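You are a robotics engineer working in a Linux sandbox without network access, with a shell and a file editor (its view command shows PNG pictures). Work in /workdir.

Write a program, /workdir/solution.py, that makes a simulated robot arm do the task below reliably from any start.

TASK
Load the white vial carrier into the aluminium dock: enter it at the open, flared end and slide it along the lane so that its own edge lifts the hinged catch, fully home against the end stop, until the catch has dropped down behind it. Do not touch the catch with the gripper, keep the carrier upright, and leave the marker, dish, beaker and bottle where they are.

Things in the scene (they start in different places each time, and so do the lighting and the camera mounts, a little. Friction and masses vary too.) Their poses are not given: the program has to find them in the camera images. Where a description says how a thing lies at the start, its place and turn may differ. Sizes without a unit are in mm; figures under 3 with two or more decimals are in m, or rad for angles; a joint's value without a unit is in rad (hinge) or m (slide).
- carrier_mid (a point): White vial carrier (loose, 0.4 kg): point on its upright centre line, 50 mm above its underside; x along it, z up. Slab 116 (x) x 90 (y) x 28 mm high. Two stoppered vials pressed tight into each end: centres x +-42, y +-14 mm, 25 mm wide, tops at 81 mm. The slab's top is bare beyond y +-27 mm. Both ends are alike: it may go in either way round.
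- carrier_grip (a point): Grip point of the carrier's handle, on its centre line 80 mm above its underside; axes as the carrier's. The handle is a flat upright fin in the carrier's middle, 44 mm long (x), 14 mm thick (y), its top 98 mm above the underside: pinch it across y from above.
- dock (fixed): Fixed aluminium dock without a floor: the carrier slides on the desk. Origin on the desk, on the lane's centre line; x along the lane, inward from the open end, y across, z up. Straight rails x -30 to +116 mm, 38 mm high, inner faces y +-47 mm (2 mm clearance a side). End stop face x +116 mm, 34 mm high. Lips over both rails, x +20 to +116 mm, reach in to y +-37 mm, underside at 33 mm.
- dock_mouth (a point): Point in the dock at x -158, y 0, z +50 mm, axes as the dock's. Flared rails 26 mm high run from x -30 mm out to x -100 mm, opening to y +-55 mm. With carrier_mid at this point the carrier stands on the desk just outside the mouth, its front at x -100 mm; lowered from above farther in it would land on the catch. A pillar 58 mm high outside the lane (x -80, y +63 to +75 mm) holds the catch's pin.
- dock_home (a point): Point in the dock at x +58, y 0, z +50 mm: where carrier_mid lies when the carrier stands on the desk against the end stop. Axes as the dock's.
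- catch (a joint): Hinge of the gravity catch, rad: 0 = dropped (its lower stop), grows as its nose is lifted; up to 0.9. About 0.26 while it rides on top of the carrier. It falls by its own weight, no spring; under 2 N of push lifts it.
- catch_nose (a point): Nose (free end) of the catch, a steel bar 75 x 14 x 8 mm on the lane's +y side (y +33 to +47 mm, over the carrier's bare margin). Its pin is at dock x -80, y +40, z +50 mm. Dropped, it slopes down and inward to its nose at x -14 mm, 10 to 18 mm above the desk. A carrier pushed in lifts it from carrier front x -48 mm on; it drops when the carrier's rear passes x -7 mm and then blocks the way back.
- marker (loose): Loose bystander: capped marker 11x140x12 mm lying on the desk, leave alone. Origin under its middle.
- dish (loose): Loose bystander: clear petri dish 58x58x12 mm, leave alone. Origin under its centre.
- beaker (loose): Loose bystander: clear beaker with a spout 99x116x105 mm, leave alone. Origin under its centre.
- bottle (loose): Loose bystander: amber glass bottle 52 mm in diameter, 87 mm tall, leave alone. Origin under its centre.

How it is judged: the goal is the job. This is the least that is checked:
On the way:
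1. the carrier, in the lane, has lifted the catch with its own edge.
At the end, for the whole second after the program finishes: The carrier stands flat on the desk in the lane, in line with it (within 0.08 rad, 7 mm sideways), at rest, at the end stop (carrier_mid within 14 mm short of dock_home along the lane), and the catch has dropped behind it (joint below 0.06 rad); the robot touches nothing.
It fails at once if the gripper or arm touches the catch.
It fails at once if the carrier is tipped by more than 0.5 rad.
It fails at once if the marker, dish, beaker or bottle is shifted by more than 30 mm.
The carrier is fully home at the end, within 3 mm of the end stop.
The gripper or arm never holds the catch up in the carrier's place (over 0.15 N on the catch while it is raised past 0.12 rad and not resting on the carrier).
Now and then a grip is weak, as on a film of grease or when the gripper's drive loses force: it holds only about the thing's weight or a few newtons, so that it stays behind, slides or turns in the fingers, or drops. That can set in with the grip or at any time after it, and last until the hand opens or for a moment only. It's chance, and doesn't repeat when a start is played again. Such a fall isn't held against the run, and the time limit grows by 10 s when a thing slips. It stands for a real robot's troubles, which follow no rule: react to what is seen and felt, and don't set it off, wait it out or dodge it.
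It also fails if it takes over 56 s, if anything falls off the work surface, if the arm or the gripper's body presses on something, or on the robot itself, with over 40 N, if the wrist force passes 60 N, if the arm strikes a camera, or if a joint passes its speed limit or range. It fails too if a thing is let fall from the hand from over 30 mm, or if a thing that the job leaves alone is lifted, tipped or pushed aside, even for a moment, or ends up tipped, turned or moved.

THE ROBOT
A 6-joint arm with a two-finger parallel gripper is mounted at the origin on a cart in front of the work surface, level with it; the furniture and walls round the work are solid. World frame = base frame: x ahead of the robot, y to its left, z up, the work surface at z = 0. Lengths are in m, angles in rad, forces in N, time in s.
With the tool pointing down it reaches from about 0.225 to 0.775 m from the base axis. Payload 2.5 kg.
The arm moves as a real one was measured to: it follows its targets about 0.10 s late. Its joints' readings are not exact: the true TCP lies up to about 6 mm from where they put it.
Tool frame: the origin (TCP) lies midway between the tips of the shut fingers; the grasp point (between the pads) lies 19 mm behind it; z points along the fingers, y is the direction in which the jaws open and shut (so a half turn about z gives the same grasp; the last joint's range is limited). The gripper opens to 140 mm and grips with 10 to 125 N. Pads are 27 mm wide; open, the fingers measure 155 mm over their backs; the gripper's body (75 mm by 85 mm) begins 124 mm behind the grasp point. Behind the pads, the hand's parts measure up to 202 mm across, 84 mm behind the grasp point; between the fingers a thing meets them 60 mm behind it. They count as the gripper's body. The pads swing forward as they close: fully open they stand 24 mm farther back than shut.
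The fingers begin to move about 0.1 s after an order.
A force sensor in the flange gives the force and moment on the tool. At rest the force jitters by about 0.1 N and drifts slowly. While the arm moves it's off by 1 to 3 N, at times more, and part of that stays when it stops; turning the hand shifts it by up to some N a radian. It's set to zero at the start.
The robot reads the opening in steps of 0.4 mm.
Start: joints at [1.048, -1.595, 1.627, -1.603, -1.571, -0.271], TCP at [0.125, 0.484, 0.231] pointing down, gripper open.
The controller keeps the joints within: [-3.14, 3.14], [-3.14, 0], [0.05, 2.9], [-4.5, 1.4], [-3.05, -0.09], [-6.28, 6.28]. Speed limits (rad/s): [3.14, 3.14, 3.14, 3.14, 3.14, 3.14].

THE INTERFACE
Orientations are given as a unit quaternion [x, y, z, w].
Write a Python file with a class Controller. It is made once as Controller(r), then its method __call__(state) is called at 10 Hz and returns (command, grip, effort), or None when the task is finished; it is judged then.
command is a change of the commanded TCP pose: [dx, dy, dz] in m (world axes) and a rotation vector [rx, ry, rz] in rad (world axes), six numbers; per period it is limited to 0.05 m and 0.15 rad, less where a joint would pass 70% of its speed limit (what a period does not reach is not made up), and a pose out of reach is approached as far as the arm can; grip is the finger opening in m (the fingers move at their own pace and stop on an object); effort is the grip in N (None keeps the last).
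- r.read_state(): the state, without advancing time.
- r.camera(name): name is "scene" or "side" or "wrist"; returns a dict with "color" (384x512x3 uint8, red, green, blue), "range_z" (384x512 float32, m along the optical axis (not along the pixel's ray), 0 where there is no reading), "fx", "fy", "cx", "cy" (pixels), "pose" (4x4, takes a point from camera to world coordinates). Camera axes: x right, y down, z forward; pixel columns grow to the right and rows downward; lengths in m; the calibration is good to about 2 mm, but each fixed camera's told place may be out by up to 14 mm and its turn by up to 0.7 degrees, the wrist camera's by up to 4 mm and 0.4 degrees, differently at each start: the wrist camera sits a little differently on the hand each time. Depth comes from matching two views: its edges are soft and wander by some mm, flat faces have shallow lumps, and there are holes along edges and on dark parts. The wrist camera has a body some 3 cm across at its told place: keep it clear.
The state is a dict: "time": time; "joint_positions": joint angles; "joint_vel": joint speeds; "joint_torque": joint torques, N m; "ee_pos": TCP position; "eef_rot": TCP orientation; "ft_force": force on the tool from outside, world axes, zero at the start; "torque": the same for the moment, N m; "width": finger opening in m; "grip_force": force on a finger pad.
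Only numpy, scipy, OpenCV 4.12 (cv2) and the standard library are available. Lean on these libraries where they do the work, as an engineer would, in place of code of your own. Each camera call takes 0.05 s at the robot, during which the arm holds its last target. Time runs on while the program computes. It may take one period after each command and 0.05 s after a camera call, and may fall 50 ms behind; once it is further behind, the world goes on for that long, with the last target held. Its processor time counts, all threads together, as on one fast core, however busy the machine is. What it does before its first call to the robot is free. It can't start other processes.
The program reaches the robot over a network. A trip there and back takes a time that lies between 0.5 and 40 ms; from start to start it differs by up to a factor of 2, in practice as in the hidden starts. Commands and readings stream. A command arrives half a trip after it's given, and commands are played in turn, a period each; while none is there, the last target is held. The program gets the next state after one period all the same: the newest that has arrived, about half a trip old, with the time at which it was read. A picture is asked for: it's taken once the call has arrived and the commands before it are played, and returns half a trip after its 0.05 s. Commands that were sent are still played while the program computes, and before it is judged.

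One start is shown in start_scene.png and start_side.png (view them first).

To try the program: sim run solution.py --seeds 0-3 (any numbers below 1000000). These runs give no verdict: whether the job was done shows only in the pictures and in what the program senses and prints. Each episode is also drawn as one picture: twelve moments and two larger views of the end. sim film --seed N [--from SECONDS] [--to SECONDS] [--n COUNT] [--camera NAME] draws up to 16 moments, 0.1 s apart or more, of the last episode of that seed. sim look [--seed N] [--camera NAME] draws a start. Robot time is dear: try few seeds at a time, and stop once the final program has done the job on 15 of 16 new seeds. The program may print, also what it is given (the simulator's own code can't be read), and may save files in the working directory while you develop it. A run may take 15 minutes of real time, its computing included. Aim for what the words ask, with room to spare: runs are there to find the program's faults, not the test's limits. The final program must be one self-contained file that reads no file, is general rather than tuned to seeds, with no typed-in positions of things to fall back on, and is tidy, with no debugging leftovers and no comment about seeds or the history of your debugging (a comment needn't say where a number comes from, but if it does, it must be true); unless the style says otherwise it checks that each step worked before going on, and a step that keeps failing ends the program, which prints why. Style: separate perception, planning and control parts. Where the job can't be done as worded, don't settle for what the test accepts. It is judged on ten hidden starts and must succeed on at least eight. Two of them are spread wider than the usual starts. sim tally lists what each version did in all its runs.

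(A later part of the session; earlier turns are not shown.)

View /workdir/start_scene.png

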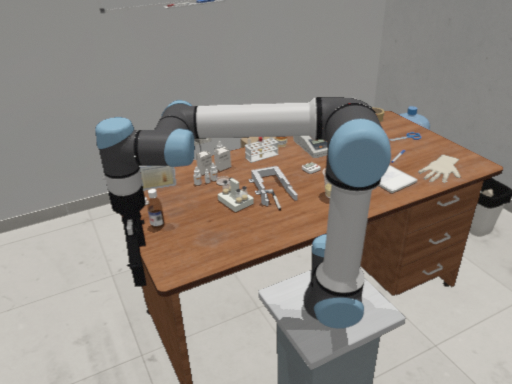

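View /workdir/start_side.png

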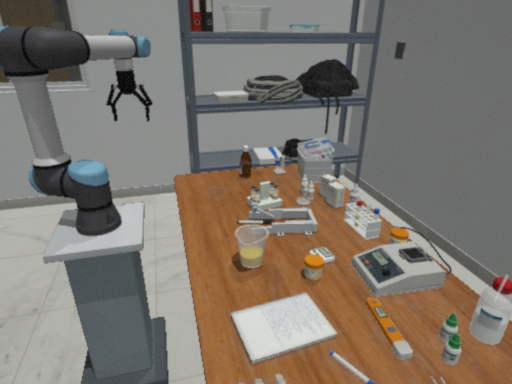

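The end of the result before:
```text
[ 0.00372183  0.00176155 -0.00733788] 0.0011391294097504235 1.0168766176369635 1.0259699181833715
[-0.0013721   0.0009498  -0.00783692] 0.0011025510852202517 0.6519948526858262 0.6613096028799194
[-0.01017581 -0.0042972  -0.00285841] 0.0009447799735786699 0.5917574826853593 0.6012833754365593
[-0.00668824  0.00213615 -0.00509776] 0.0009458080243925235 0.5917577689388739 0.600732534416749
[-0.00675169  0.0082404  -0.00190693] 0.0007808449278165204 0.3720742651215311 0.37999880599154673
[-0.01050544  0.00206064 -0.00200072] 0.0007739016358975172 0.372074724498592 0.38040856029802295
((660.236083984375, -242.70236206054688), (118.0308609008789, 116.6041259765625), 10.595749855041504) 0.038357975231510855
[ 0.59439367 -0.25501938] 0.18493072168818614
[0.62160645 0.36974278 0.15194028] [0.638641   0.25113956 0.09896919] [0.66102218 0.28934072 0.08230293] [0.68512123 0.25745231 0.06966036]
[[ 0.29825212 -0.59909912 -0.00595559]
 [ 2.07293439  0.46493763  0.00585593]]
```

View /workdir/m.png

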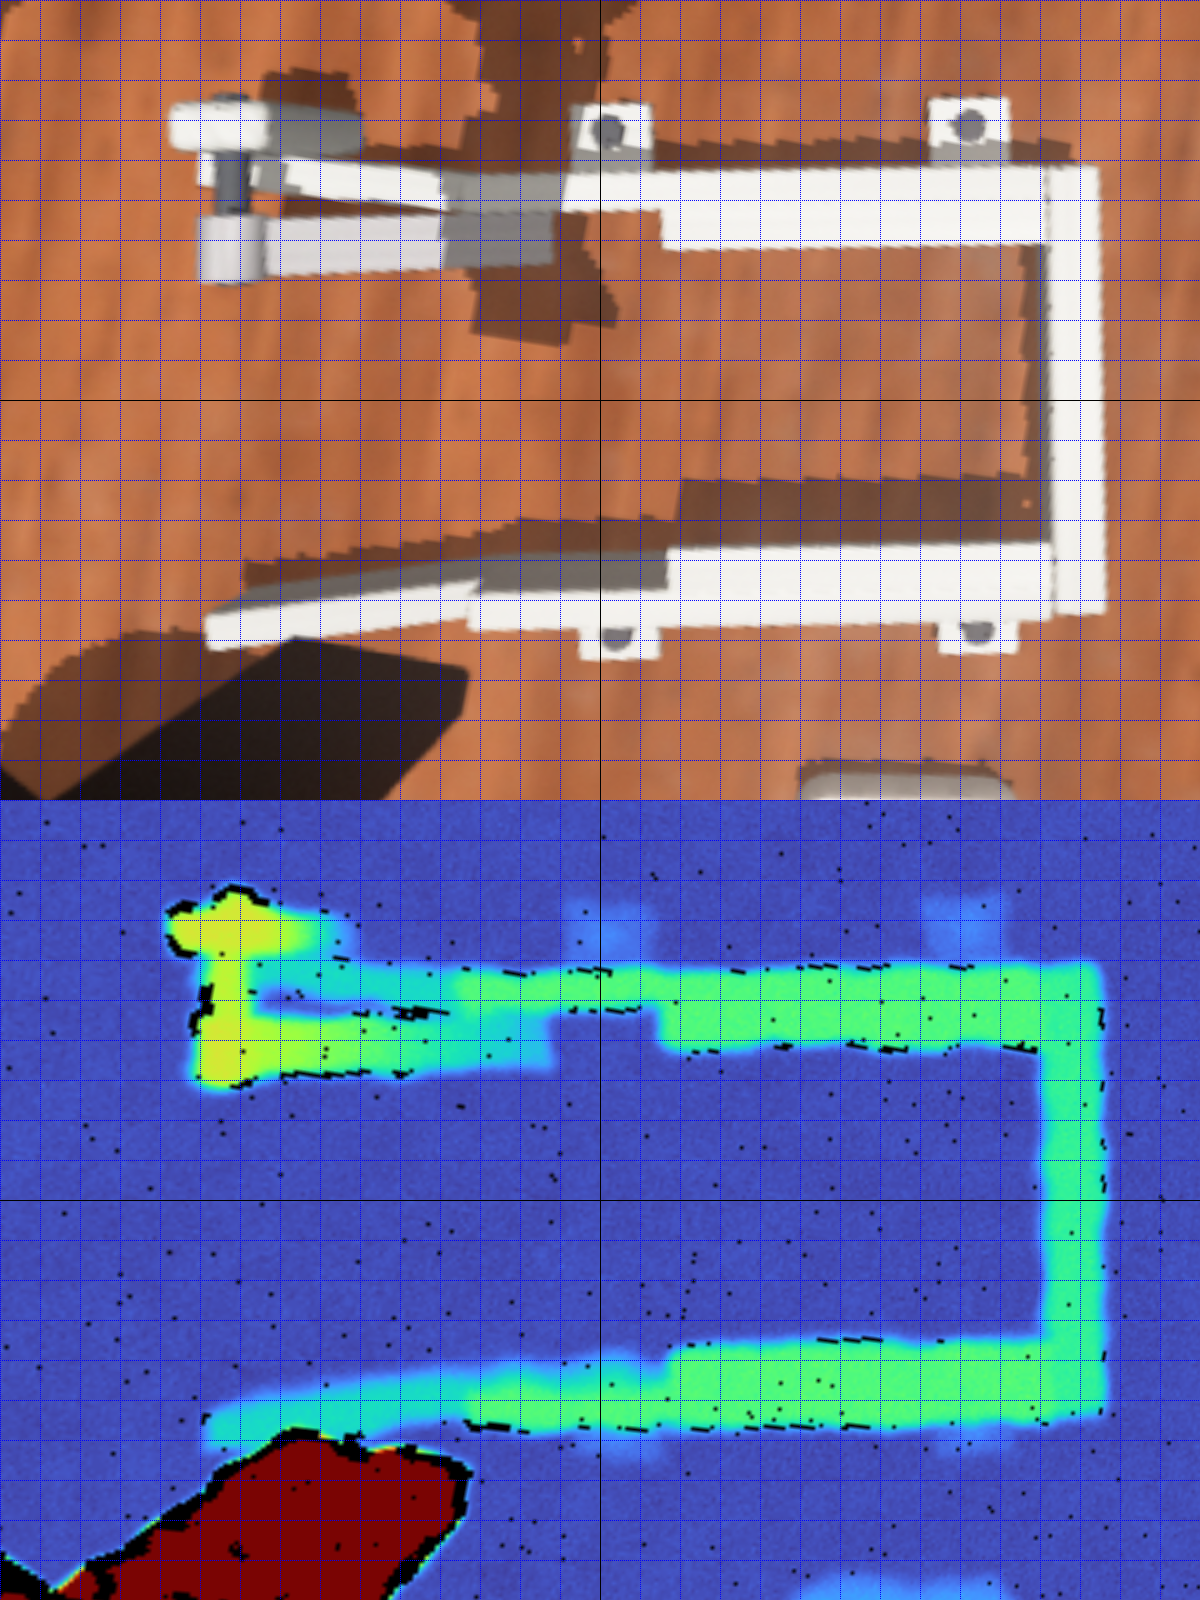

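```bash
cd /workdir; cat > solution.py <<'E'
"""Load the vial carrier into the dock.

Perception  finds the dock and the carrier in the wrist camera's depth pictures.
Planning    picks viewpoints, the grasp, and a low route round the things on the desk.
Control     moves the arm, feels its way down the lane, and checks each step.

Lengths are in m, angles in rad, forces in N. A pose is a 4x4 matrix.
"""
import cv2
import numpy as np
from scipy import ndimage, sparse
from scipy.optimize import least_squares
from scipy.sparse.csgraph import dijkstra
from scipy.spatial.transform import Rotation

cv2.setNumThreads(1)

# ------------------------------------------------------------------ geometry

SLAB_HALF = np.array([0.058, 0.045])
FIN_THICKNESS = 0.014
GRIP_TCP_HEIGHT = 0.080 - 0.019   # puts the grasp point on carrier_grip
MOUTH_X = -0.158                  # the carrier's middle in the dock's frame ...
HOME_X = 0.058                    # ... at the mouth and at home
CATCH_PIN = np.array([-0.080, 0.040, 0.050])
CATCH_SLOPE = 0.5                 # of the dropped catch


def pose_from(position, yaw=0.0, pitch=0.0):
    pose = np.eye(4)
    pose[:3, :3] = Rotation.from_euler("ZY", [yaw, pitch]).as_matrix()
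    pose[:3, 3] = position
    return pose


def yaw_of(pose):
    return np.arctan2(pose[1, 0], pose[0, 0])


def tilt_of(pose):
    return np.arccos(min(pose[2, 2], 1.0))


def relative(frame, pose):
    return np.linalg.inv(frame) @ pose


def to_world(pose, points):
    return np.asarray(points) @ pose[:3, :3].T + pose[:3, 3]


def to_local(pose, points):
    return (np.asarray(points) - pose[:3, 3]) @ pose[:3, :3]


def wrap(angle, period=2 * np.pi):
    return (angle + period / 2) % period - period / 2


class Shape:
    """A union of boxes (pose, half sizes) and upright posts (x, y, radius, top)."""

    def __init__(self, boxes, posts, low, high):
        self.boxes, self.posts = boxes, posts
        self.low, self.high = np.array(low), np.array(high)

    def distance(self, points):
        """Signed distance to the surface, of points in the shape's own frame."""
        excesses = [np.abs(pose[:3, :3].T @ (points - pose[:3, 3]).T) - half[:, None]
                    for pose, half in self.boxes]
        x, y, z = points.T
        excesses += [np.array([np.hypot(x - px, y - py) - radius, np.abs(z - top / 2) - top / 2])
                     for px, py, radius, top in self.posts]
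        return np.min([np.linalg.norm(np.maximum(e, 0), axis=0) + np.minimum(e.max(axis=0), 0)
                       for e in excesses], axis=0)

    def heights(self, xy):
        """Height of the top surface over each point, 0 beside the shape."""
        top = np.zeros(len(xy))
        for z in np.arange(0, self.high[2] + 0.001, 0.002):
            top[self.distance(np.c_[xy, np.full(len(xy), z)]) < 0.0005] = z
        return top


def box(centre_mm, size_mm, yaw=0.0, pitch=0.0):
    return pose_from(np.array(centre_mm) / 1000, yaw, pitch), np.array(size_mm) / 2000


CARRIER = Shape(
    boxes=[box((0, 0, 14), (116, 90, 28)),                                      # slab
           box((0, 0, 49), (44, 14, 98))],                                      # fin
    posts=[(x, y, 0.0115, 0.081) for x in (-0.042, 0.042) for y in (-0.014, 0.014)],
    low=(-0.058, -0.045, 0), high=(0.058, 0.045, 0.098))

DOCK = Shape(
    boxes=[*(box((43, 51.5 * s, 19), (146, 9, 38)) for s in (-1, 1)),           # rails
           *(box((68, 46.5 * s, 35.5), (96, 19, 5)) for s in (-1, 1)),          # lips
           *(box((-65, 55.5 * s, 13), (71, 9, 26), yaw=-0.114 * s) for s in (-1, 1)),
           box((122.5, 0, 17), (13, 112, 34)),                                  # end stop
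           box((-80, 69, 29), (22, 12, 58)),                                    # pillar
           box((-80, 40, 50), (15, 14, 15)),                                    # catch's hub
           box((-47, 40, 32), (75, 14, 8), pitch=CATCH_SLOPE)],                 # catch
    posts=[], low=(-0.100, -0.064, 0), high=(0.129, 0.075, 0.058))


class StepFailed(Exception):
    """A step did not have the effect it should have had."""


# ---------------------------------------------------------------- perception

class View:
    """The surface points in one wrist picture, without the hand, levelled on the desk."""

    def __init__(self, picture, camera_in_tool):
        depth = cv2.medianBlur(picture["range_z"], 3)
        steep = cv2.morphologyEx(depth, cv2.MORPH_GRADIENT, np.ones((3, 3))) > 0.04 * depth
        rows, cols = np.indices(depth.shape, dtype=np.float32)
        points = np.dstack([(cols - picture["cx"]) / picture["fx"] * depth,
                            (rows - picture["cy"]) / picture["fy"] * depth, depth]).reshape(-1, 3)
        x, _, z = to_world(camera_in_tool, points).T.reshape(3, *depth.shape)
        hand = (depth > 0) & ((z < -0.055) | ((z < 0.006) & (np.abs(x) < 0.020)))
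        hand = cv2.dilate(hand.astype(np.uint8), np.ones((9, 9))) > 0
        keep = ((depth > 0) & ~hand).ravel()
        points = points[keep]
        self.camera = self._levelled(picture["pose"], points[::23])
        self.points = to_world(self.camera, points)
        self.on_edge = steep.ravel()[keep]
        # The desk's height as the arm's readings and the camera's told place put it.
        self.desk_height = picture["pose"][2, 3] - self.camera[2, 3]

    @staticmethod
    def _levelled(camera, points):
        """The camera's pose, with tilt and height corrected to put the desk at z = 0."""
        world = to_world(camera, points)
        world = world[np.abs(world[:, 2]) < 0.02]
        if len(world) < 200:
            return camera
        design = np.c_[world[:, :2] - camera[:2, 3], np.ones(len(world))]
        plane = np.array([0, 0, np.median(world[:, 2])])
        for band in (0.007, 0.004, 0.002):
            near = np.abs(design @ plane - world[:, 2]) < band
            plane = np.linalg.lstsq(design[near], world[near, 2], rcond=None)[0]
        level = camera.copy()
        level[:3, :3] = Rotation.from_rotvec([-plane[1], plane[0], 0]).as_matrix() @ camera[:3, :3]
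        level[2, 3] -= plane[2]
        return level


class HeightMap:
    """The highest point seen over each cell in front of the robot."""
    CELL = 0.004
    ORIGIN = np.array([0.1, -0.8])
    SIZE = (210, 400)

    def __init__(self):
        self.top = np.full(self.SIZE, -np.inf)

    def add(self, view):
        points = view.points[~view.on_edge & (view.points[:, 2] > -0.01)]
        cells = np.rint((points[:, :2] - self.ORIGIN) / self.CELL).astype(int)
        inside = np.all((cells >= 0) & (cells < self.SIZE), axis=1)
        np.maximum.at(self.top, tuple(cells[inside].T), points[inside, 2])

    def centres(self):
        return self.ORIGIN + self.CELL * np.dstack(np.indices(self.SIZE))

    def under_carrier(self, xy, yaw, margin):
        axes = pose_from(0, yaw)[:2, :2]
        return np.all(np.abs((self.centres() - xy) @ axes) < SLAB_HALF + margin, axis=2)

    def erase_carrier(self, carrier):
        self.top[self.under_carrier(carrier[:2, 3], yaw_of(carrier), 0.012)] = 0

    def filled(self):
        """Heights with narrow gaps filled from their nearest neighbours, and 0 in wide ones."""
        gap, nearest = ndimage.distance_transform_edt(np.isinf(self.top), return_indices=True)
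        return np.where(gap <= 3, self.top[tuple(nearest)], 0).astype(np.float32)


class Detector:
    """Finds a shape in a height map by matching its top view at every yaw."""

    def __init__(self, shape, yaw_range):
        self.radius = int((np.hypot(*shape.high[:2]) + 0.015) / HeightMap.CELL)
        size = (2 * self.radius + 1,) * 2
        xy = (np.indices(size).reshape(2, -1).T - self.radius) * HeightMap.CELL
        top = cv2.GaussianBlur(shape.heights(xy).reshape(size), (0, 0), 1)
        mask = np.all((xy > shape.low[:2] - 0.01) & (xy < shape.high[:2] + 0.01), axis=1)
        self.templates = []
        for yaw in np.arange(0, yaw_range, np.pi / 30):
            turn = cv2.getRotationMatrix2D((self.radius, self.radius), np.degrees(yaw), 1)
            self.templates.append((yaw, *(cv2.warpAffine(np.float32(image), turn, size)
                                          for image in (top, mask.reshape(size)))))

    def find(self, height_map):
        """The shape's rough pose, or None if nothing looks like it."""
        heights = cv2.GaussianBlur(height_map.filled(), (0, 0), 1)
        matches = []
        for yaw, top, mask in self.templates:
            energy = np.sum(mask * top ** 2)
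            error = (cv2.filter2D(heights ** 2, -1, mask)
                     - 2 * cv2.filter2D(heights, -1, mask * top)) / energy + 1
            least, _, (col, row), _ = cv2.minMaxLoc(error)
            matches.append((least, row, col, yaw))
        error, row, col, yaw = min(matches)
        print("match", error)  #DBG
        xy = HeightMap.ORIGIN + HeightMap.CELL * np.array([row, col])
        return pose_from([*xy, 0], yaw) if error < 0.3 else None


DOCK_DETECTOR = Detector(DOCK, 2 * np.pi)
CARRIER_DETECTOR = Detector(CARRIER, np.pi)


def points_near(shape, pose, points, margin):
    """The points above the desk that lie in the shape's padded bounding box."""
    points = points[points[:, 2] > 0.016]
    local = to_local(pose, points)
    return points[np.all((local > shape.low - margin) & (local < shape.high + margin), axis=1)]


def fit_shape(shape, guess, view, beside=None, standing=True, count=2500):
    """Refine a pose on a view; returns it with the share of the points that it explains.

    beside is a (shape, pose) whose points are left out. A standing shape may not tilt.
    """
    points = points_near(shape, guess, view.points, 0.012)
    points = points[np.random.default_rng(0).permutation(len(points))[:count]]
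    if beside is not None:
        points = points[beside[0].distance(to_local(beside[1], points)) > 0.004]
    if len(points) < 200:
        return guess, 0.0
    lever = 0.05   # gives turns the same scale as shifts

    def moved(p):
        step = np.eye(4)
        step[:3, 3] = p[:3]
        step[:3, :3] = Rotation.from_rotvec(np.r_[0, 0, p[3:]][-3:] / lever).as_matrix()
        return guess @ step

    fit = least_squares(lambda p: shape.distance(to_local(moved(p), points)),
                        np.zeros(4 if standing else 6), loss="cauchy", f_scale=0.002,
                        x_scale=0.005, ftol=1e-4, gtol=None, max_nfev=25)
    return moved(fit.x), np.mean(np.abs(fit.fun) < 0.003)


def catch_angle(view, dock):
    """The catch's hinge angle from the slope of its upper face, or None if that is hidden."""
    x, y, z = (to_local(dock, view.points[view.points[:, 2] > 0.008]) - CATCH_PIN).T
    reach = np.hypot(x, z)
    on_bar = (np.abs(y) < 0.003) & (x > 0.025) & (x < 0.058) & (reach < 0.07)
    if on_bar.sum() < 20:
        return None
    return CATCH_SLOPE + np.median(np.arctan2(z, x)[on_bar] - np.arcsin(0.004 / reach[on_bar]))

E
cat > off.py <<'E'
import pickle,time,sys
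from solution import *
np.set_printoptions(precision=4,suppress=True)
def overlay(c,v,items,k=3):
    im=cv2.resize(c['color'][...,::-1],None,fx=k,fy=k,interpolation=cv2.INTER_CUBIC)
    for sh,T in items:
        L=[to_world(p,np.array([[1,1,1],[1,-1,1],[-1,-1,1],[-1,1,1]])*h) for p,h in sh.boxes]
        a=np.linspace(0,6.28,30)
        L+=[np.c_[x+r*np.cos(a),y+r*np.sin(a),0*a+t] for x,y,r,t in sh.posts]
        for l in L:
            C=to_local(v.camera,to_world(T,l));uv=(C[:,:2]/C[:,2:]*c['fx']+[c['cx'],c['cy']]+.5)*k-.5
            cv2.polylines(im,[np.int32(uv*16)],True,(255,0,0),1,cv2.LINE_AA,4)
    return im
if __name__=='__main__':
    d=pickle.load(open('data/c1.pkl','rb'))
    st=d[2][2];T=np.eye(4);T[:3,:3]=Rotation.from_quat(st['eef_rot']).as_matrix();T[:3,3]=st['ee_pos'];cit=relative(T,d[2][1]['pose'])
    t=time.time();V={i:View(d[i][1],cit) for i in(2,3,4,5)};print('view',(time.time()-t)/4)
    t=time.time();H=HeightMap();H.add(V[2]);H.add(V[3]);print('add',time.time()-t)
    t=time.time();D=DOCK_DETECTOR.find(H);C=CARRIER_DETECTOR.find(H);print('find',time.time()-t)
    print(D[:3,3],yaw_of(D),C[:3,3],yaw_of(C))
    ims=[]
    for sh,g,i in((DOCK,D,3),(DOCK,D,4),(CARRIER,C,2),(CARRIER,C,5)):
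        t=time.time();P,q=fit_shape(sh,g,V[i]);print(P[:3,3],yaw_of(P),q,time.time()-t,catch_angle(V[i],P))
        ims.append(overlay(d[i][1],V[i],[(sh,P)]))
    h=cv2.applyColorMap(np.uint8(np.clip(H.filled()/.03*255,0,255)),cv2.COLORMAP_TURBO);h[np.isinf(H.top)]//=3
    cv2.imwrite('m.png',np.vstack([np.hstack([ims[1][100:1000,550:1350],ims[3][100:1000,550:1350]]),cv2.resize(h[::-1,::-1],None,fx=4,fy=4,interpolation=0)]))
E
OMP_NUM_THREADS=1 python3 off.py
```

View /workdir/m.png

```text
view 0.017081260681152344
add 0.020670175552368164
match 0.22628408670425415
match 0.1065061092376709
find 0.810046911239624
[ 0.596 -0.256  0.   ] 0.2094395102393195 [0.636 0.252 0.   ] 0.6283185307179586
[ 0.5949 -0.2543  0.0008] 0.20838589532915033 0.8808 0.016019105911254883 -0.0036219512362317685
[ 0.5907 -0.2562  0.0011] 0.19950434037344872 0.938 0.02065896987915039 -0.004324357950187263
[0.6379 0.2514 0.0014] 0.681193243311452 0.8716 0.01907038688659668 -0.136474053272864
[0.6358 0.2475 0.0014] 0.7027291635056221 0.954 0.01729559898376465 -0.07145105106328031
```

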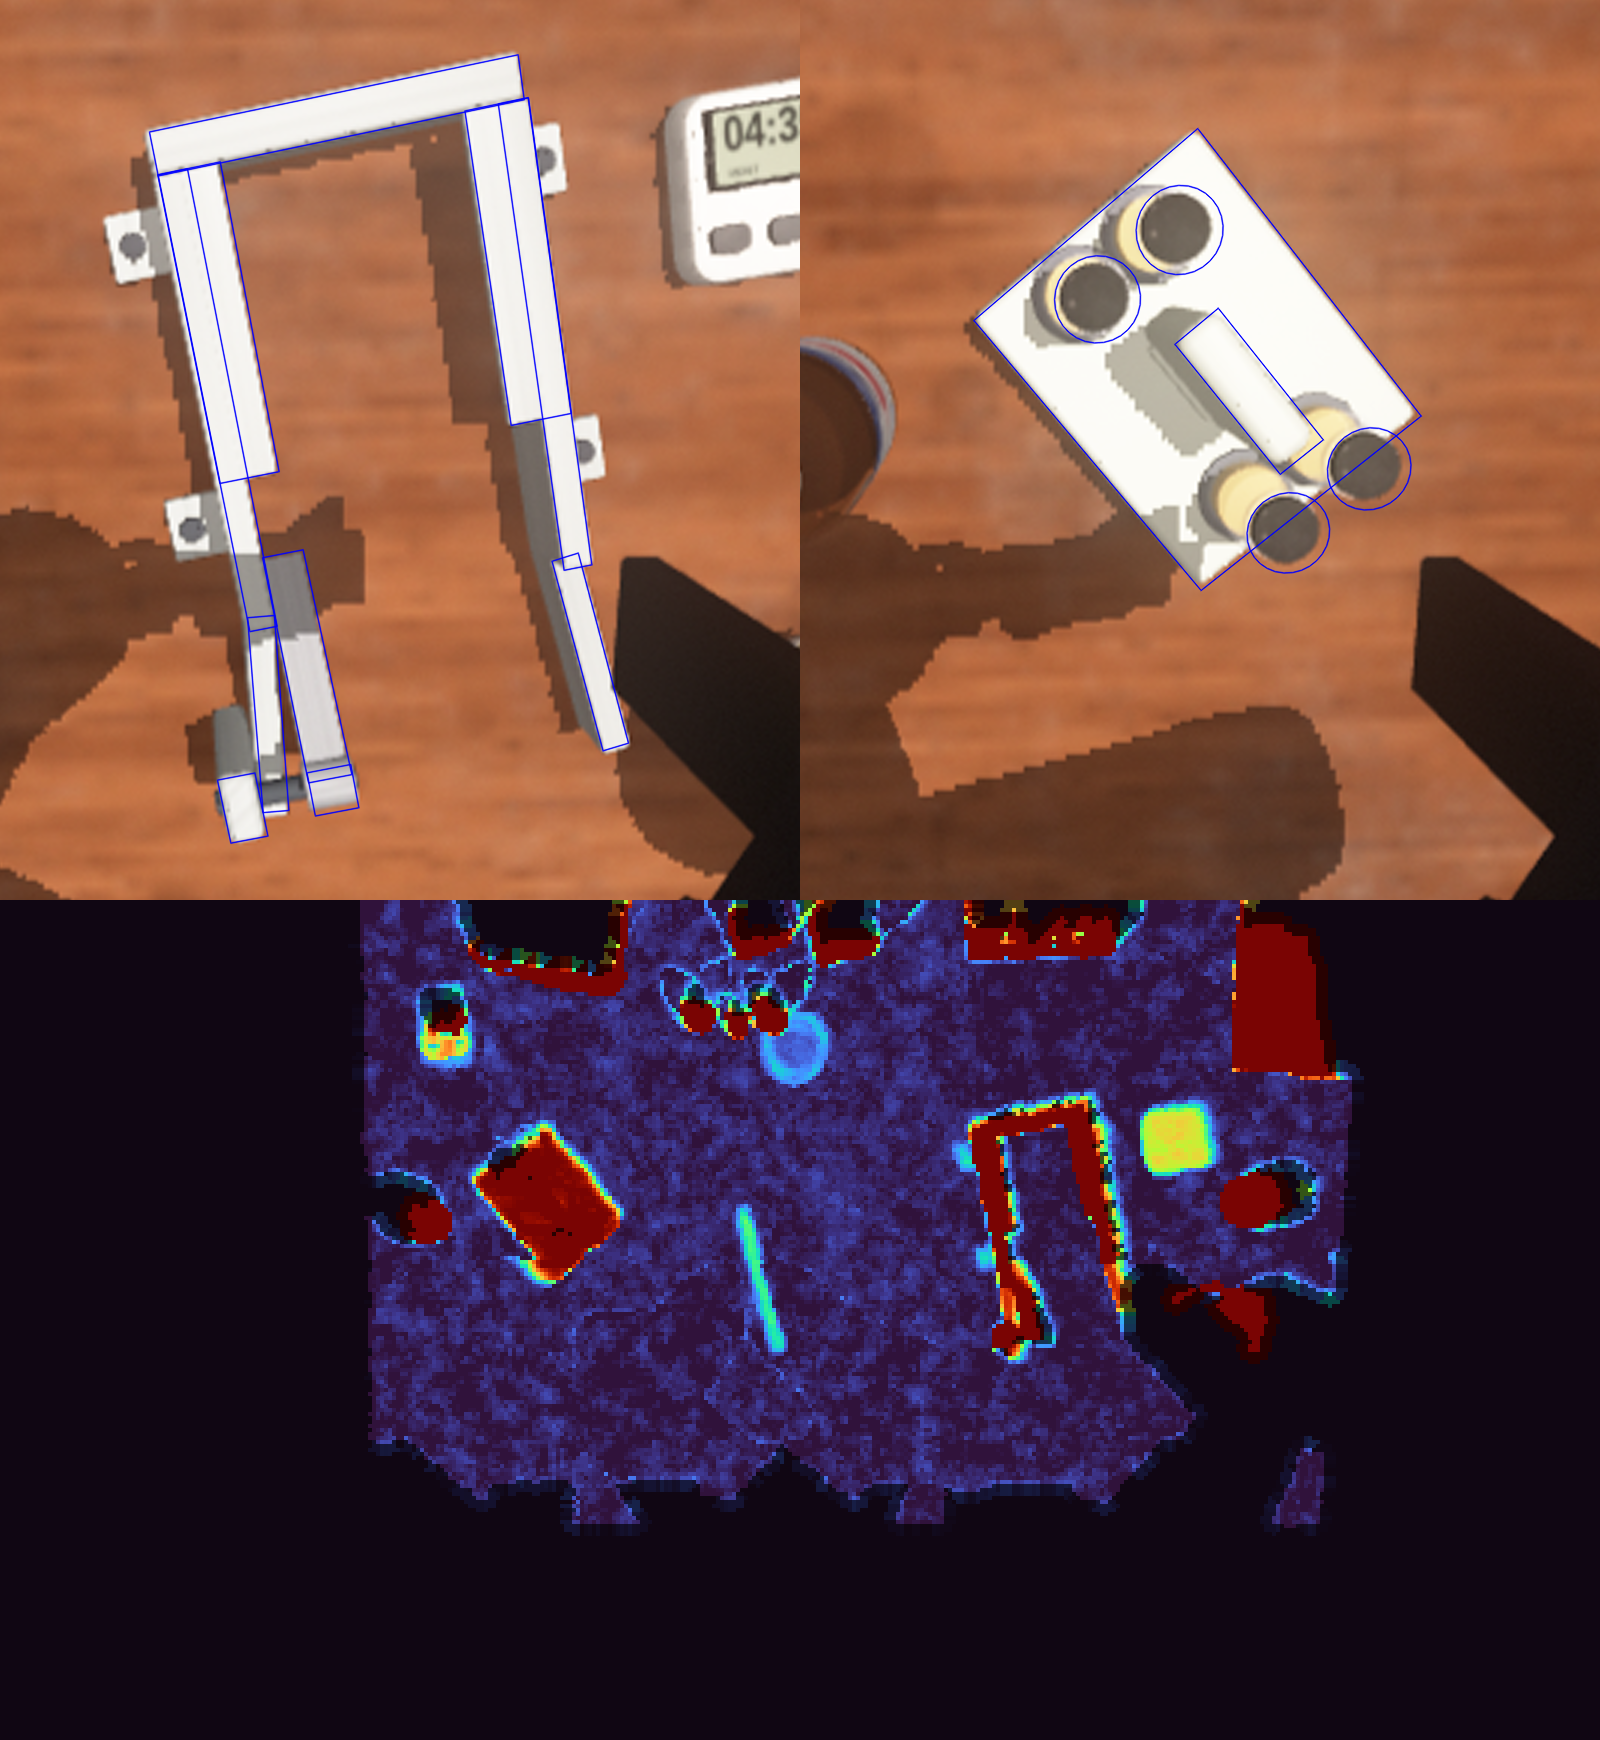

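```bash
cd /workdir; sed -i 's/if error < 0.3 else None/if error < 0.5 else None/' solution.py; cat >> solution.py <<'E'

# ------------------------------------------------------------------ planning
# A hand target is [x, y, z, yaw, pitch]; at pitch 0 the fingers point straight down.

LOOK_HEIGHT = 0.19     # the fingertips clear the bottle, the tallest thing within reach
CARRY_HEIGHT = 0.020   # of the carrier's underside: over the marker, yet a harmless fall
SET_DOWN_X = MOUTH_X - 0.008


def survey_targets():
    """Hand targets from which the camera, looking straight down, covers the reachable desk."""
    return [np.array([0.53, y, 0.35, 0.0, -0.2]) for y in (0.30, 0.02, -0.26)]


def look_target(xy, yaw, camera_in_tool):
    """The hand target that puts the camera right above a place."""
    offset = to_world(pose_from(0, yaw), camera_in_tool[:3, 3] * [1, -1, -1])
    return np.array([*(xy - offset[:2]), LOOK_HEIGHT, yaw, 0.0])


def facing_dock(carrier, dock):
    """The carrier's pose on the desk, taking as its front the end that needs less turning."""
    return pose_from([*carrier[:2, 3], 0], yaw_of(dock) + wrap(yaw_of(carrier) - yaw_of(dock), np.pi))


def is_on_lane(carrier, dock):
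    """Whether the carrier can be slid home from where it stands."""
    pose = relative(dock, carrier)
    x, y, z = pose[:3, 3]
    return (MOUTH_X - 0.02 < x < HOME_X + 0.01 and abs(y) < 0.015 and z < 0.006
            and abs(yaw_of(pose)) < 0.25)


def is_home(carrier, dock):
    pose = relative(dock, carrier)
    x, y, z = pose[:3, 3]
    return x > HOME_X - 0.0015 and abs(y) < 0.004 and abs(z) < 0.003 and abs(yaw_of(pose)) < 0.06


def cheapest_path(cost, start, goal):
    """The cells of the cheapest 8-connected path across a cost grid."""
    index = np.arange(cost.size).reshape(cost.shape)
    links = [(index[:-1], index[1:], 1), (index[:, :-1], index[:, 1:], 1),
             (index[:-1, :-1], index[1:, 1:], 2 ** 0.5), (index[:-1, 1:], index[1:, :-1], 2 ** 0.5)]
    graph = sum(sparse.csr_matrix((length * (cost.flat[a] + cost.flat[b]).ravel(),
                                   (a.ravel(), b.ravel())), shape=(cost.size,) * 2)
                for a, b, length in links)
    _, previous = dijkstra(graph, directed=False, indices=index[goal], return_predecessors=True)
    path = [index[start]]
    while previous[path[-1]] >= 0:
        path.append(previous[path[-1]])
    return np.column_stack(np.unravel_index(path, cost.shape))


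def plan_carry(height_map, start, goal):
    """Waypoints [x, y, yaw] between two carrier poses, and the height to carry at.

    The route stays over bare desk where it can, so that a slipping carrier lands on nothing.
    """
    heights, cell = height_map.filled(), HeightMap.CELL
    radius = np.hypot(*SLAB_HALF)
    to_any = cell * ndimage.distance_transform_edt(heights < 0.007)
    to_tall = cell * ndimage.distance_transform_edt(heights < CARRY_HEIGHT)
    to_brink = cell * ndimage.distance_transform_edt(
        ndimage.binary_closing(np.isfinite(height_map.top), iterations=3))

    def crowding(distance, wanted):
        return (np.maximum(wanted - distance, 0) / 0.03) ** 2

    cost = (1 + 3 * np.minimum(crowding(to_any, radius + 0.03), 4)
            + 10 * crowding(to_tall, radius + 0.04) + 10 * crowding(to_brink, radius))
    ends = np.array([start[:2, 3], goal[:2, 3]])
    cells = cheapest_path(cost, *map(tuple, np.rint((ends - HeightMap.ORIGIN) / cell).astype(int)))
    cells = np.pad(cells, ((12, 12), (0, 0)), mode="edge")
    xy = ndimage.gaussian_filter1d(HeightMap.ORIGIN + cell * cells, 5, axis=0, mode="nearest")
    xy += np.linspace(ends[0] - xy[0], ends[1] - xy[-1], len(xy))

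    # Turn where there is room to.
    room = np.clip(to_tall[tuple(cells.T)] - radius - 0.005, 0.0005, 0.02)
    progress = np.cumsum(room) - room[0]
    yaw = yaw_of(start) + wrap(yaw_of(goal) - yaw_of(start)) * progress / progress[-1]
    route = np.c_[xy, yaw]

    swept = np.any([height_map.under_carrier(p[:2], p[2], 0.005) for p in route[::4]], axis=0)
    for p in route[[0, -1]]:
        swept &= ~height_map.under_carrier(p[:2], p[2], 0.008)
    return route, max(CARRY_HEIGHT, heights[swept].max(initial=0) + 0.012)


def timed_path(waypoints, speed, turn_rate):
    """Hand targets, one for each period, that follow waypoints with a smooth start and stop."""
    steps = np.diff(waypoints, axis=0)
    durations = np.hypot(np.linalg.norm(steps[:, :3], axis=1) / speed,
                         np.linalg.norm(steps[:, 3:], axis=1) / turn_rate)
    times = np.r_[0, np.cumsum(durations)]
    pace = np.convolve(np.ones(int(times[-1] / Arm.PERIOD) + 1), [1, 2, 2, 1])
    samples = times[-1] * np.cumsum(pace) / pace.sum()
    return np.column_stack([np.interp(samples, times, column) for column in np.transpose(waypoints)])


# ------------------------------------------------------------------- control
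# Motions are generators that yield one (command, grip, effort) for each period.

class Arm:
    """Turns absolute hand targets into the robot's incremental commands."""
    PERIOD = 0.1
    GRIP_FORCE = 60
    DOWN = Rotation.from_rotvec([np.pi, 0, 0])

    def __init__(self, state):
        self.state = state
        self.target = self.measured()
        self.opening = state["width"]

    def tool_pose(self):
        pose = pose_from(self.state["ee_pos"])
        pose[:3, :3] = Rotation.from_quat(self.state["eef_rot"]).as_matrix()
        return pose

    def measured(self):
        yaw, pitch, _ = (Rotation.from_quat(self.state["eef_rot"]) * self.DOWN).as_euler("ZYX")
        return np.array([*self.state["ee_pos"], yaw, pitch])

    def force(self):
        """The force on the tool: ahead (the camera's side), to the left, and up."""
        return to_local(pose_from(0, self.target[3]), self.state["ft_force"])

    def step(self, target):
        turn = Rotation.from_euler("ZY", target[3:]) * Rotation.from_euler("ZY", self.target[3:]).inv()
        command = np.r_[target[:3] - self.target[:3], turn.as_rotvec()]
        self.target = np.array(target)
        yield command, self.opening, self.GRIP_FORCE

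    def shifted(self, ahead=0.0, left=0.0, up=0.0):
        return self.target + [*to_world(pose_from(0, self.target[3]), [ahead, left, up]), 0, 0]

    def hold(self, periods):
        for _ in range(periods):
            yield from self.step(self.target)

    def settle(self):
        for _ in range(8):
            yield from self.hold(1)
            if np.abs(self.state["joint_vel"]).max() < 0.015:
                return

    def move(self, goal, speed=0.35, turn_rate=1.2, force_limit=25):
        """Move in a straight line; stops at an unexpected force."""
        rest = np.array(self.state["ft_force"])
        for target in timed_path([self.target, goal], speed, turn_rate):
            yield from self.step(target)
            if np.linalg.norm(self.state["ft_force"] - rest) > force_limit:
                yield from self.step(self.measured())
                raise StepFailed("the hand met something on its way")
        yield from self.settle()
        error = np.abs(self.measured() - self.target)
        if error[:3].max() > 0.002 or np.abs(wrap(error[3:])).max() > 0.01:
            self.target = self.measured()   # the robot drops what it could not reach

    def open_to(self, opening):
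        self.opening = opening
        for _ in range(20):
            if abs(self.state["width"] - opening) < 0.003:
                return
            yield from self.hold(1)
        raise StepFailed("the fingers are blocked")

    def close(self):
        self.opening = 0.0
        yield from self.hold(3)
        for _ in range(15):
            width = self.state["width"]
            yield from self.hold(1)
            if abs(self.state["width"] - width) < 0.0002:
                return


def beyond(value, deadband):
    return value - np.clip(value, -deadband, deadband)


class Controller:
    ATTEMPTS = 5
    OPEN_WIDE = 0.14
    OPEN_FOR_FIN = 0.036   # keeps the fingers' backs inside the catch's line

    def __init__(self, r):
        self.robot = r
        self.arm = Arm(r.read_state())
        self.camera_in_tool = relative(self.arm.tool_pose(), r.camera("wrist")["pose"])
        self.height_map = HeightMap()
        self.dock = None
        self.carrier = None
        self.held = None   # the carrier's pose in the camera's frame when it was gripped
        self.steps = self.run()

    def __call__(self, state):
        self.arm.state = state
        return next(self.steps, None)

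    def run(self):
        try:
            yield from self.survey()
            yield from self.locate_dock()
            view = yield from self.locate_carrier()
            for _ in range(self.ATTEMPTS):
                try:
                    yield from self.load(view.desk_height)
                except StepFailed as failure:
                    print(f"Letting go to look again: {failure}.")
                    yield from self.put_down_if_lifted()
                yield from self.release()
                view = yield from self.locate_carrier()
                if self.is_loaded(view):
                    print("Done: the carrier is home and the catch has dropped.")
                    return
            raise StepFailed(f"the carrier is not locked in after {self.ATTEMPTS} attempts")
        except StepFailed as failure:
            print(f"Giving up: {failure}.")

    def load(self, desk_height):
        yield from self.grasp(desk_height)
        if not is_on_lane(self.carrier, self.dock):
            yield from self.carry()
            yield from self.set_down()
        yield from self.slide()
        yield from self.seat()

    # Looking

    def look(self):
        return View(self.robot.camera("wrist"), self.camera_in_tool)

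    def look_down_at(self, xy, yaw):
        yield from self.arm.move(look_target(xy, yaw, self.camera_in_tool))
        return self.look()

    def survey(self):
        for target in survey_targets():
            yield from self.arm.move(target)
            self.height_map.add(self.look())
        self.dock = DOCK_DETECTOR.find(self.height_map)
        self.carrier = CARRIER_DETECTOR.find(self.height_map)
        if self.dock is None or self.carrier is None:
            raise StepFailed(f"no {'dock' if self.dock is None else 'carrier'} in sight")
        self.height_map.erase_carrier(self.carrier)

    def locate_dock(self):
        """Look with the hand turned as it will be in the lane, so that the camera's errors cancel."""
        for _ in range(3):
            middle = to_world(self.dock, [0.035, 0, 0])
            view = yield from self.look_down_at(middle[:2], yaw_of(self.dock))
            for _ in range(2):
                self.dock, share = fit_shape(DOCK, self.dock, view)
            if share > 0.7:
                return
        raise StepFailed("the dock does not look right from close by")

    def locate_carrier(self):
        for _ in range(3):
            self.carrier = facing_dock(self.carrier, self.dock)
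            centre = to_world(self.carrier, [-0.015, 0, 0])   # at home this takes in the catch
            view = yield from self.look_down_at(centre[:2], yaw_of(self.carrier))
            close_map = HeightMap()
            close_map.add(view)
            if not is_on_lane(self.carrier, self.dock):
                found = CARRIER_DETECTOR.find(close_map)
                if found is None:
                    continue
                self.carrier = facing_dock(found, self.carrier)
            for _ in range(2):
                self.carrier, share = fit_shape(CARRIER, self.carrier, view, (DOCK, self.dock))
            if share > 0.7:
                return view
        raise StepFailed("no upright carrier where it was last seen")

    def is_loaded(self, view):
        if not is_on_lane(self.carrier, self.dock):
            return False
        dock, share = fit_shape(DOCK, self.dock, view, (CARRIER, self.carrier))
        angle = catch_angle(view, dock)
        print("final", relative(dock, self.carrier)[:3, 3], yaw_of(relative(dock, self.carrier)), angle, share)  #DBG
        return share > 0.7 and is_home(self.carrier, dock) and angle is not None and angle < 0.06

    def track_carrier(self):
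        """Find the carrier in the hand; returns the view and how well it explains it."""
        view = self.look()
        self.carrier, share = fit_shape(CARRIER, view.camera @ self.held, view, (DOCK, self.dock),
                                        standing=False, count=1000)
        return view, share

    def check_hold(self):
        view, share = self.track_carrier()
        slip = relative(view.camera @ self.held, self.carrier)
        shift = np.linalg.norm(slip[:3, 3])
        turn = Rotation.from_matrix(slip[:3, :3]).magnitude()
        print("hold %.1f" % self.arm.state["time"], slip[:3, 3] * 1000, round(turn, 3), round(share, 2), relative(self.dock, self.carrier)[:3, 3] * 1000, catch_angle(view, self.dock))  #DBG
        if share < 0.5 or shift > 0.005 or turn > 0.08:
            raise StepFailed("the carrier slipped in the fingers")
        return view

    # Handling

    def grasp(self, desk_height):
        arm = self.arm
        self.held = None
        arm.opening = self.OPEN_FOR_FIN
        grip = np.array([*self.carrier[:2, 3], desk_height + self.carrier[2, 3] + GRIP_TCP_HEIGHT,
                         yaw_of(self.carrier), 0])
        yield from arm.move(np.r_[grip[:2], LOOK_HEIGHT - 0.03, grip[3:]])
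        yield from arm.open_to(self.OPEN_FOR_FIN)
        yield from arm.move(grip, speed=0.1, force_limit=12)
        yield from arm.close()
        if abs(arm.state["width"] - FIN_THICKNESS) > 0.004:
            raise StepFailed("the fingers did not close on the handle")
        view = self.look()
        self.carrier, share = fit_shape(CARRIER, self.carrier, view, (DOCK, self.dock), standing=False)
        print("grasp", arm.state["width"], share, relative(arm.tool_pose(), self.carrier)[:3, 3], self.carrier[2], yaw_of(self.carrier) - arm.target[3], desk_height)  #DBG
        if share < 0.5:
            raise StepFailed("the carrier is not to be seen in the hand")
        self.held = relative(view.camera, self.carrier)

    def carry(self):
        arm = self.arm
        start = pose_from(self.carrier[:3, 3], arm.target[3])   # the pads square the fin to the hand
        hand = to_local(start, arm.target[:3])
        route, height = plan_carry(self.height_map, start, self.dock @ pose_from([SET_DOWN_X, 0, 0]))
        print("height", height); self.route = route  #DBG
        yield from arm.move(arm.shifted(up=height), speed=0.08)
        self.check_hold()
        waypoints = [[*to_world(pose_from([x, y, 0], yaw), hand)[:2], arm.target[2], yaw, 0]
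                     for x, y, yaw in route]
        for count, target in enumerate(timed_path(waypoints, 0.18, 0.9), 1):
            yield from arm.step(target)
            if count % 4 == 0:
                self.check_hold()
        yield from arm.settle()
        self.check_hold()

    def set_down(self):
        """Lower the carrier until the desk takes its weight."""
        arm = self.arm
        yield from arm.move(arm.shifted(up=min(0.004 - self.carrier[2, 3], 0)), speed=0.06)
        rest = arm.force()
        for _ in range(20):
            yield from arm.step(arm.shifted(up=-0.0004))
            if arm.force()[2] - rest[2] > 2.5:
                yield from arm.step(arm.shifted(up=0.0004))   # the arm trails its target by a step
                break
        yield from arm.hold(2)

    def put_down_if_lifted(self):
        yield from self.arm.settle()
        if self.held is not None:
            _, share = self.track_carrier()
            if share > 0.5 and self.carrier[2, 3] > 0.004:
                yield from self.set_down()

    def slide(self):
        """Line the carrier up and slide it to just short of the end stop, giving way to the rails."""
        arm = self.arm
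        self.check_hold()
        x, y, _ = relative(self.dock, self.carrier)[:3, 3]
        aligned = np.r_[arm.target[:3] - y * self.dock[:3, 1], yaw_of(self.dock), 0]
        yield from arm.move(aligned, speed=0.02, turn_rate=0.2, force_limit=15)
        rest = arm.force()
        end, count = HOME_X - 0.004, 0
        while x < end - 0.0001:
            ahead, left, up = arm.force() - rest
            if ahead < -15:
                yield from arm.step(arm.shifted(ahead=-0.006))
                raise StepFailed("the carrier jammed in the lane")
            count += 1
            stride = min(0.005, 0.0015 * count, 0.001 + 0.4 * (end - x), end - x)
            if ahead < -8 or abs(left) > 6:
                stride = min(stride, 0.0015)
            give = np.clip(0.00005 * beyond(np.array([left, up]), 4), -0.0005, 0.0005)
            yield from arm.step(arm.shifted(stride, give[0], max(give[1], 0)))
            x += stride
            if count % 8 == 0:
                self.check_hold()
        yield from arm.settle()
        self.check_hold()

    def seat(self):
        """Creep on until the end stop pushes back."""
        arm = self.arm
        rest = arm.force()
        gap = HOME_X - relative(self.dock, self.carrier)[0, 3]
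        for _ in range(int((gap + 0.004) / 0.0005)):
            yield from arm.step(arm.shifted(ahead=0.0005))
            if arm.force()[0] - rest[0] < -7:
                yield from arm.step(arm.shifted(ahead=-0.0005))
                yield from arm.hold(1)
                return
        raise StepFailed("the end stop was not felt")

    def release(self):
        arm = self.arm
        self.held = None
        yield from arm.open_to(self.OPEN_FOR_FIN)
        yield from arm.move(arm.shifted(up=LOOK_HEIGHT - arm.target[2]), speed=0.2)
E
cat > tail.py <<'E'

import pickle as _p, os as _o
np.set_printoptions(precision=4,suppress=True,linewidth=200)
_C=Controller
class Controller(_C):
    def __init__(s,r):
        s.log=[];s.pics=[];s.route=None
        super().__init__(r)
    def look(s):
        c=s.robot.camera('wrist');s.pics.append((s.arm.state['time'],c,s.carrier,s.dock,s.held))
        return View(c,s.camera_in_tool)
    def __call__(s,st):
        o=super().__call__(st)
        g=s.steps;n=[]
        while g is not None and hasattr(g,'gi_code'): n.append(g.gi_code.co_name);g=g.gi_yieldfrom
        s.log.append(('/'.join(n[1:-1]),st,s.arm.target.copy(),s.arm.force()))
        if o is None:
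            f='data/r_%d_%d.pkl'%tuple(abs(s.dock[:2,3])*1000) if s.dock is not None else 'data/r_none.pkl'
            print(f, None if s.dock is None else (s.dock[:2,3],yaw_of(s.dock)))
            _p.dump(dict(log=s.log,pics=s.pics,dock=s.dock,carrier=s.carrier,cit=s.camera_in_tool,top=s.height_map.top,route=s.route),open(f,'wb'))
        return o
E
cat > pl.py <<'E'
import pickle,sys
from solution import *
np.set_printoptions(precision=2,suppress=True,linewidth=200)
d=pickle.load(open(sys.argv[1],'rb'));a,b=map(float,sys.argv[2:4])
for n,st,t,f in d['log']:
    if a<=st['time']<=b: print('%.2f %-26s'%(st['time'],n),to_local(d['dock'],t[:3])*1000,to_local(d['dock'],st['ee_pos'])*1000,f,np.array(st['torque'])@d['dock'][:3,:3],'%.1f %.0f'%(st['width']*1000,st['grip_force']))
E
cat solution.py tail.py > dev.py; sim run dev.py --seeds 1
```

```text
seed 1: ran (32.08 s, 1.15 s of it while the program computed)
  peaks (forces smoothed over 0.04 s; joint_speed as a share of its limit): {'wrist_N': 13.8, 'joint_speed': 0.24}
  printed:
    match 0.35961902141571045
    match 0.0889400839805603
    match 0.03489804267883301
    grasp 0.012474 0.9684 [-0.0011 -0.0011  0.0531] [ 0.0028 -0.0009  1.      0.0015] 0.011614036410265927 -0.008015154835893379
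    height 0.02
    hold 13.4 [ 0.3283 -0.9986 -0.0633] 0.01 0.96 [143.7097 481.8968  19.6199] None
    hold 13.9 [-0.0081 -0.5785 -0.0197] 0.006 0.96 [118.1225 483.5499  19.6422] None
    hold 14.4 [ 0.2337 -0.258  -0.0193] 0.008 0.96 [ 50.6395 470.9153  19.7585] None
    hold 14.9 [ 0.2933 -0.6305  0.0467] 0.016 0.97 [ -9.2492 432.837   19.7456] None
    hold 15.4 [-0.0429 -0.9566  0.0589] 0.014 0.95 [-68.8704 393.3503  19.7068] None
    hold 15.9 [ 0.0745 -0.1211  0.0466] 0.009 0.96 [-125.6932  351.6768   19.6191] None
    hold 16.4 [ 0.1096 -0.8959  0.1148] 0.01 0.96 [-159.4421  289.5065   19.581 ] None
    hold 16.9 [ 0.6512 -0.819   0.1028] 0.014 0.94 [-177.4806  221.6131   19.535 ] None
    hold 17.4 [ 0.3254 -0.4281  0.0534] 0.015 0.97 [-195.7063  153.6359   19.5523] 0.023831735778958918
    hold 17.9 [ 0.1063 -0.6966  0.0517] 0.005 0.96 [-210.4424   84.3459   19.6104] None
    hold 18.4 [ 0.6299 -1.0594  0.1086] 0.013 0.95 [-202.0849   16.927    19.8534] None
    hold 19.0 [ 0.5034 -0.7817  0.0422] 0.013 0.96 [-167.0536   -0.9279   19.5473] -0.0020039480621869554
    hold 20.9 [ 0.2277 -0.2592  0.0452] 0.005 0.96 [-167.2159   -0.5835    0.636 ] -0.0041016428941860195
    hold 22.3 [0.2857 0.     0.0771] 0.005 0.95 [-137.4793    0.2579    0.6709] 0.0027714455627778634
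    hold 23.2 [ 0.5003  0.3673 -0.01  ] 0.006 0.94 [-97.2468   0.6457   0.6094] 0.09464504726510453
    hold 24.1 [ 0.081  -0.0741  0.2245] 0.01 0.83 [-57.51     0.3225   0.8461] 0.26070673380819365
    hold 25.0 [0.3059 0.0749 0.1759] 0.006 0.92 [-17.1985   0.5248   0.7983] 0.2612544187927063
    hold 25.9 [ 0.0701 -0.1635  0.0292] 0.006 0.95 [22.6885  0.3508  0.6545] None
    hold 26.9 [ 0.0908 -0.0912 -0.0064] 0.012 0.97 [54.3502  0.0867  0.7464] 0.016113561215485517
    final [0.0584 0.0024 0.0002] -0.0015990561313435586 0.002451961003551828 0.9474775397373877
    Done: the carrier is home and the catch has dropped.
    data/r_588_255.pkl (array([ 0.5889, -0.2552]), np.float64(0.20497132848423386))
seed 1 drawn, picture: /workdir/pics/film_3_1.png
1 run
```

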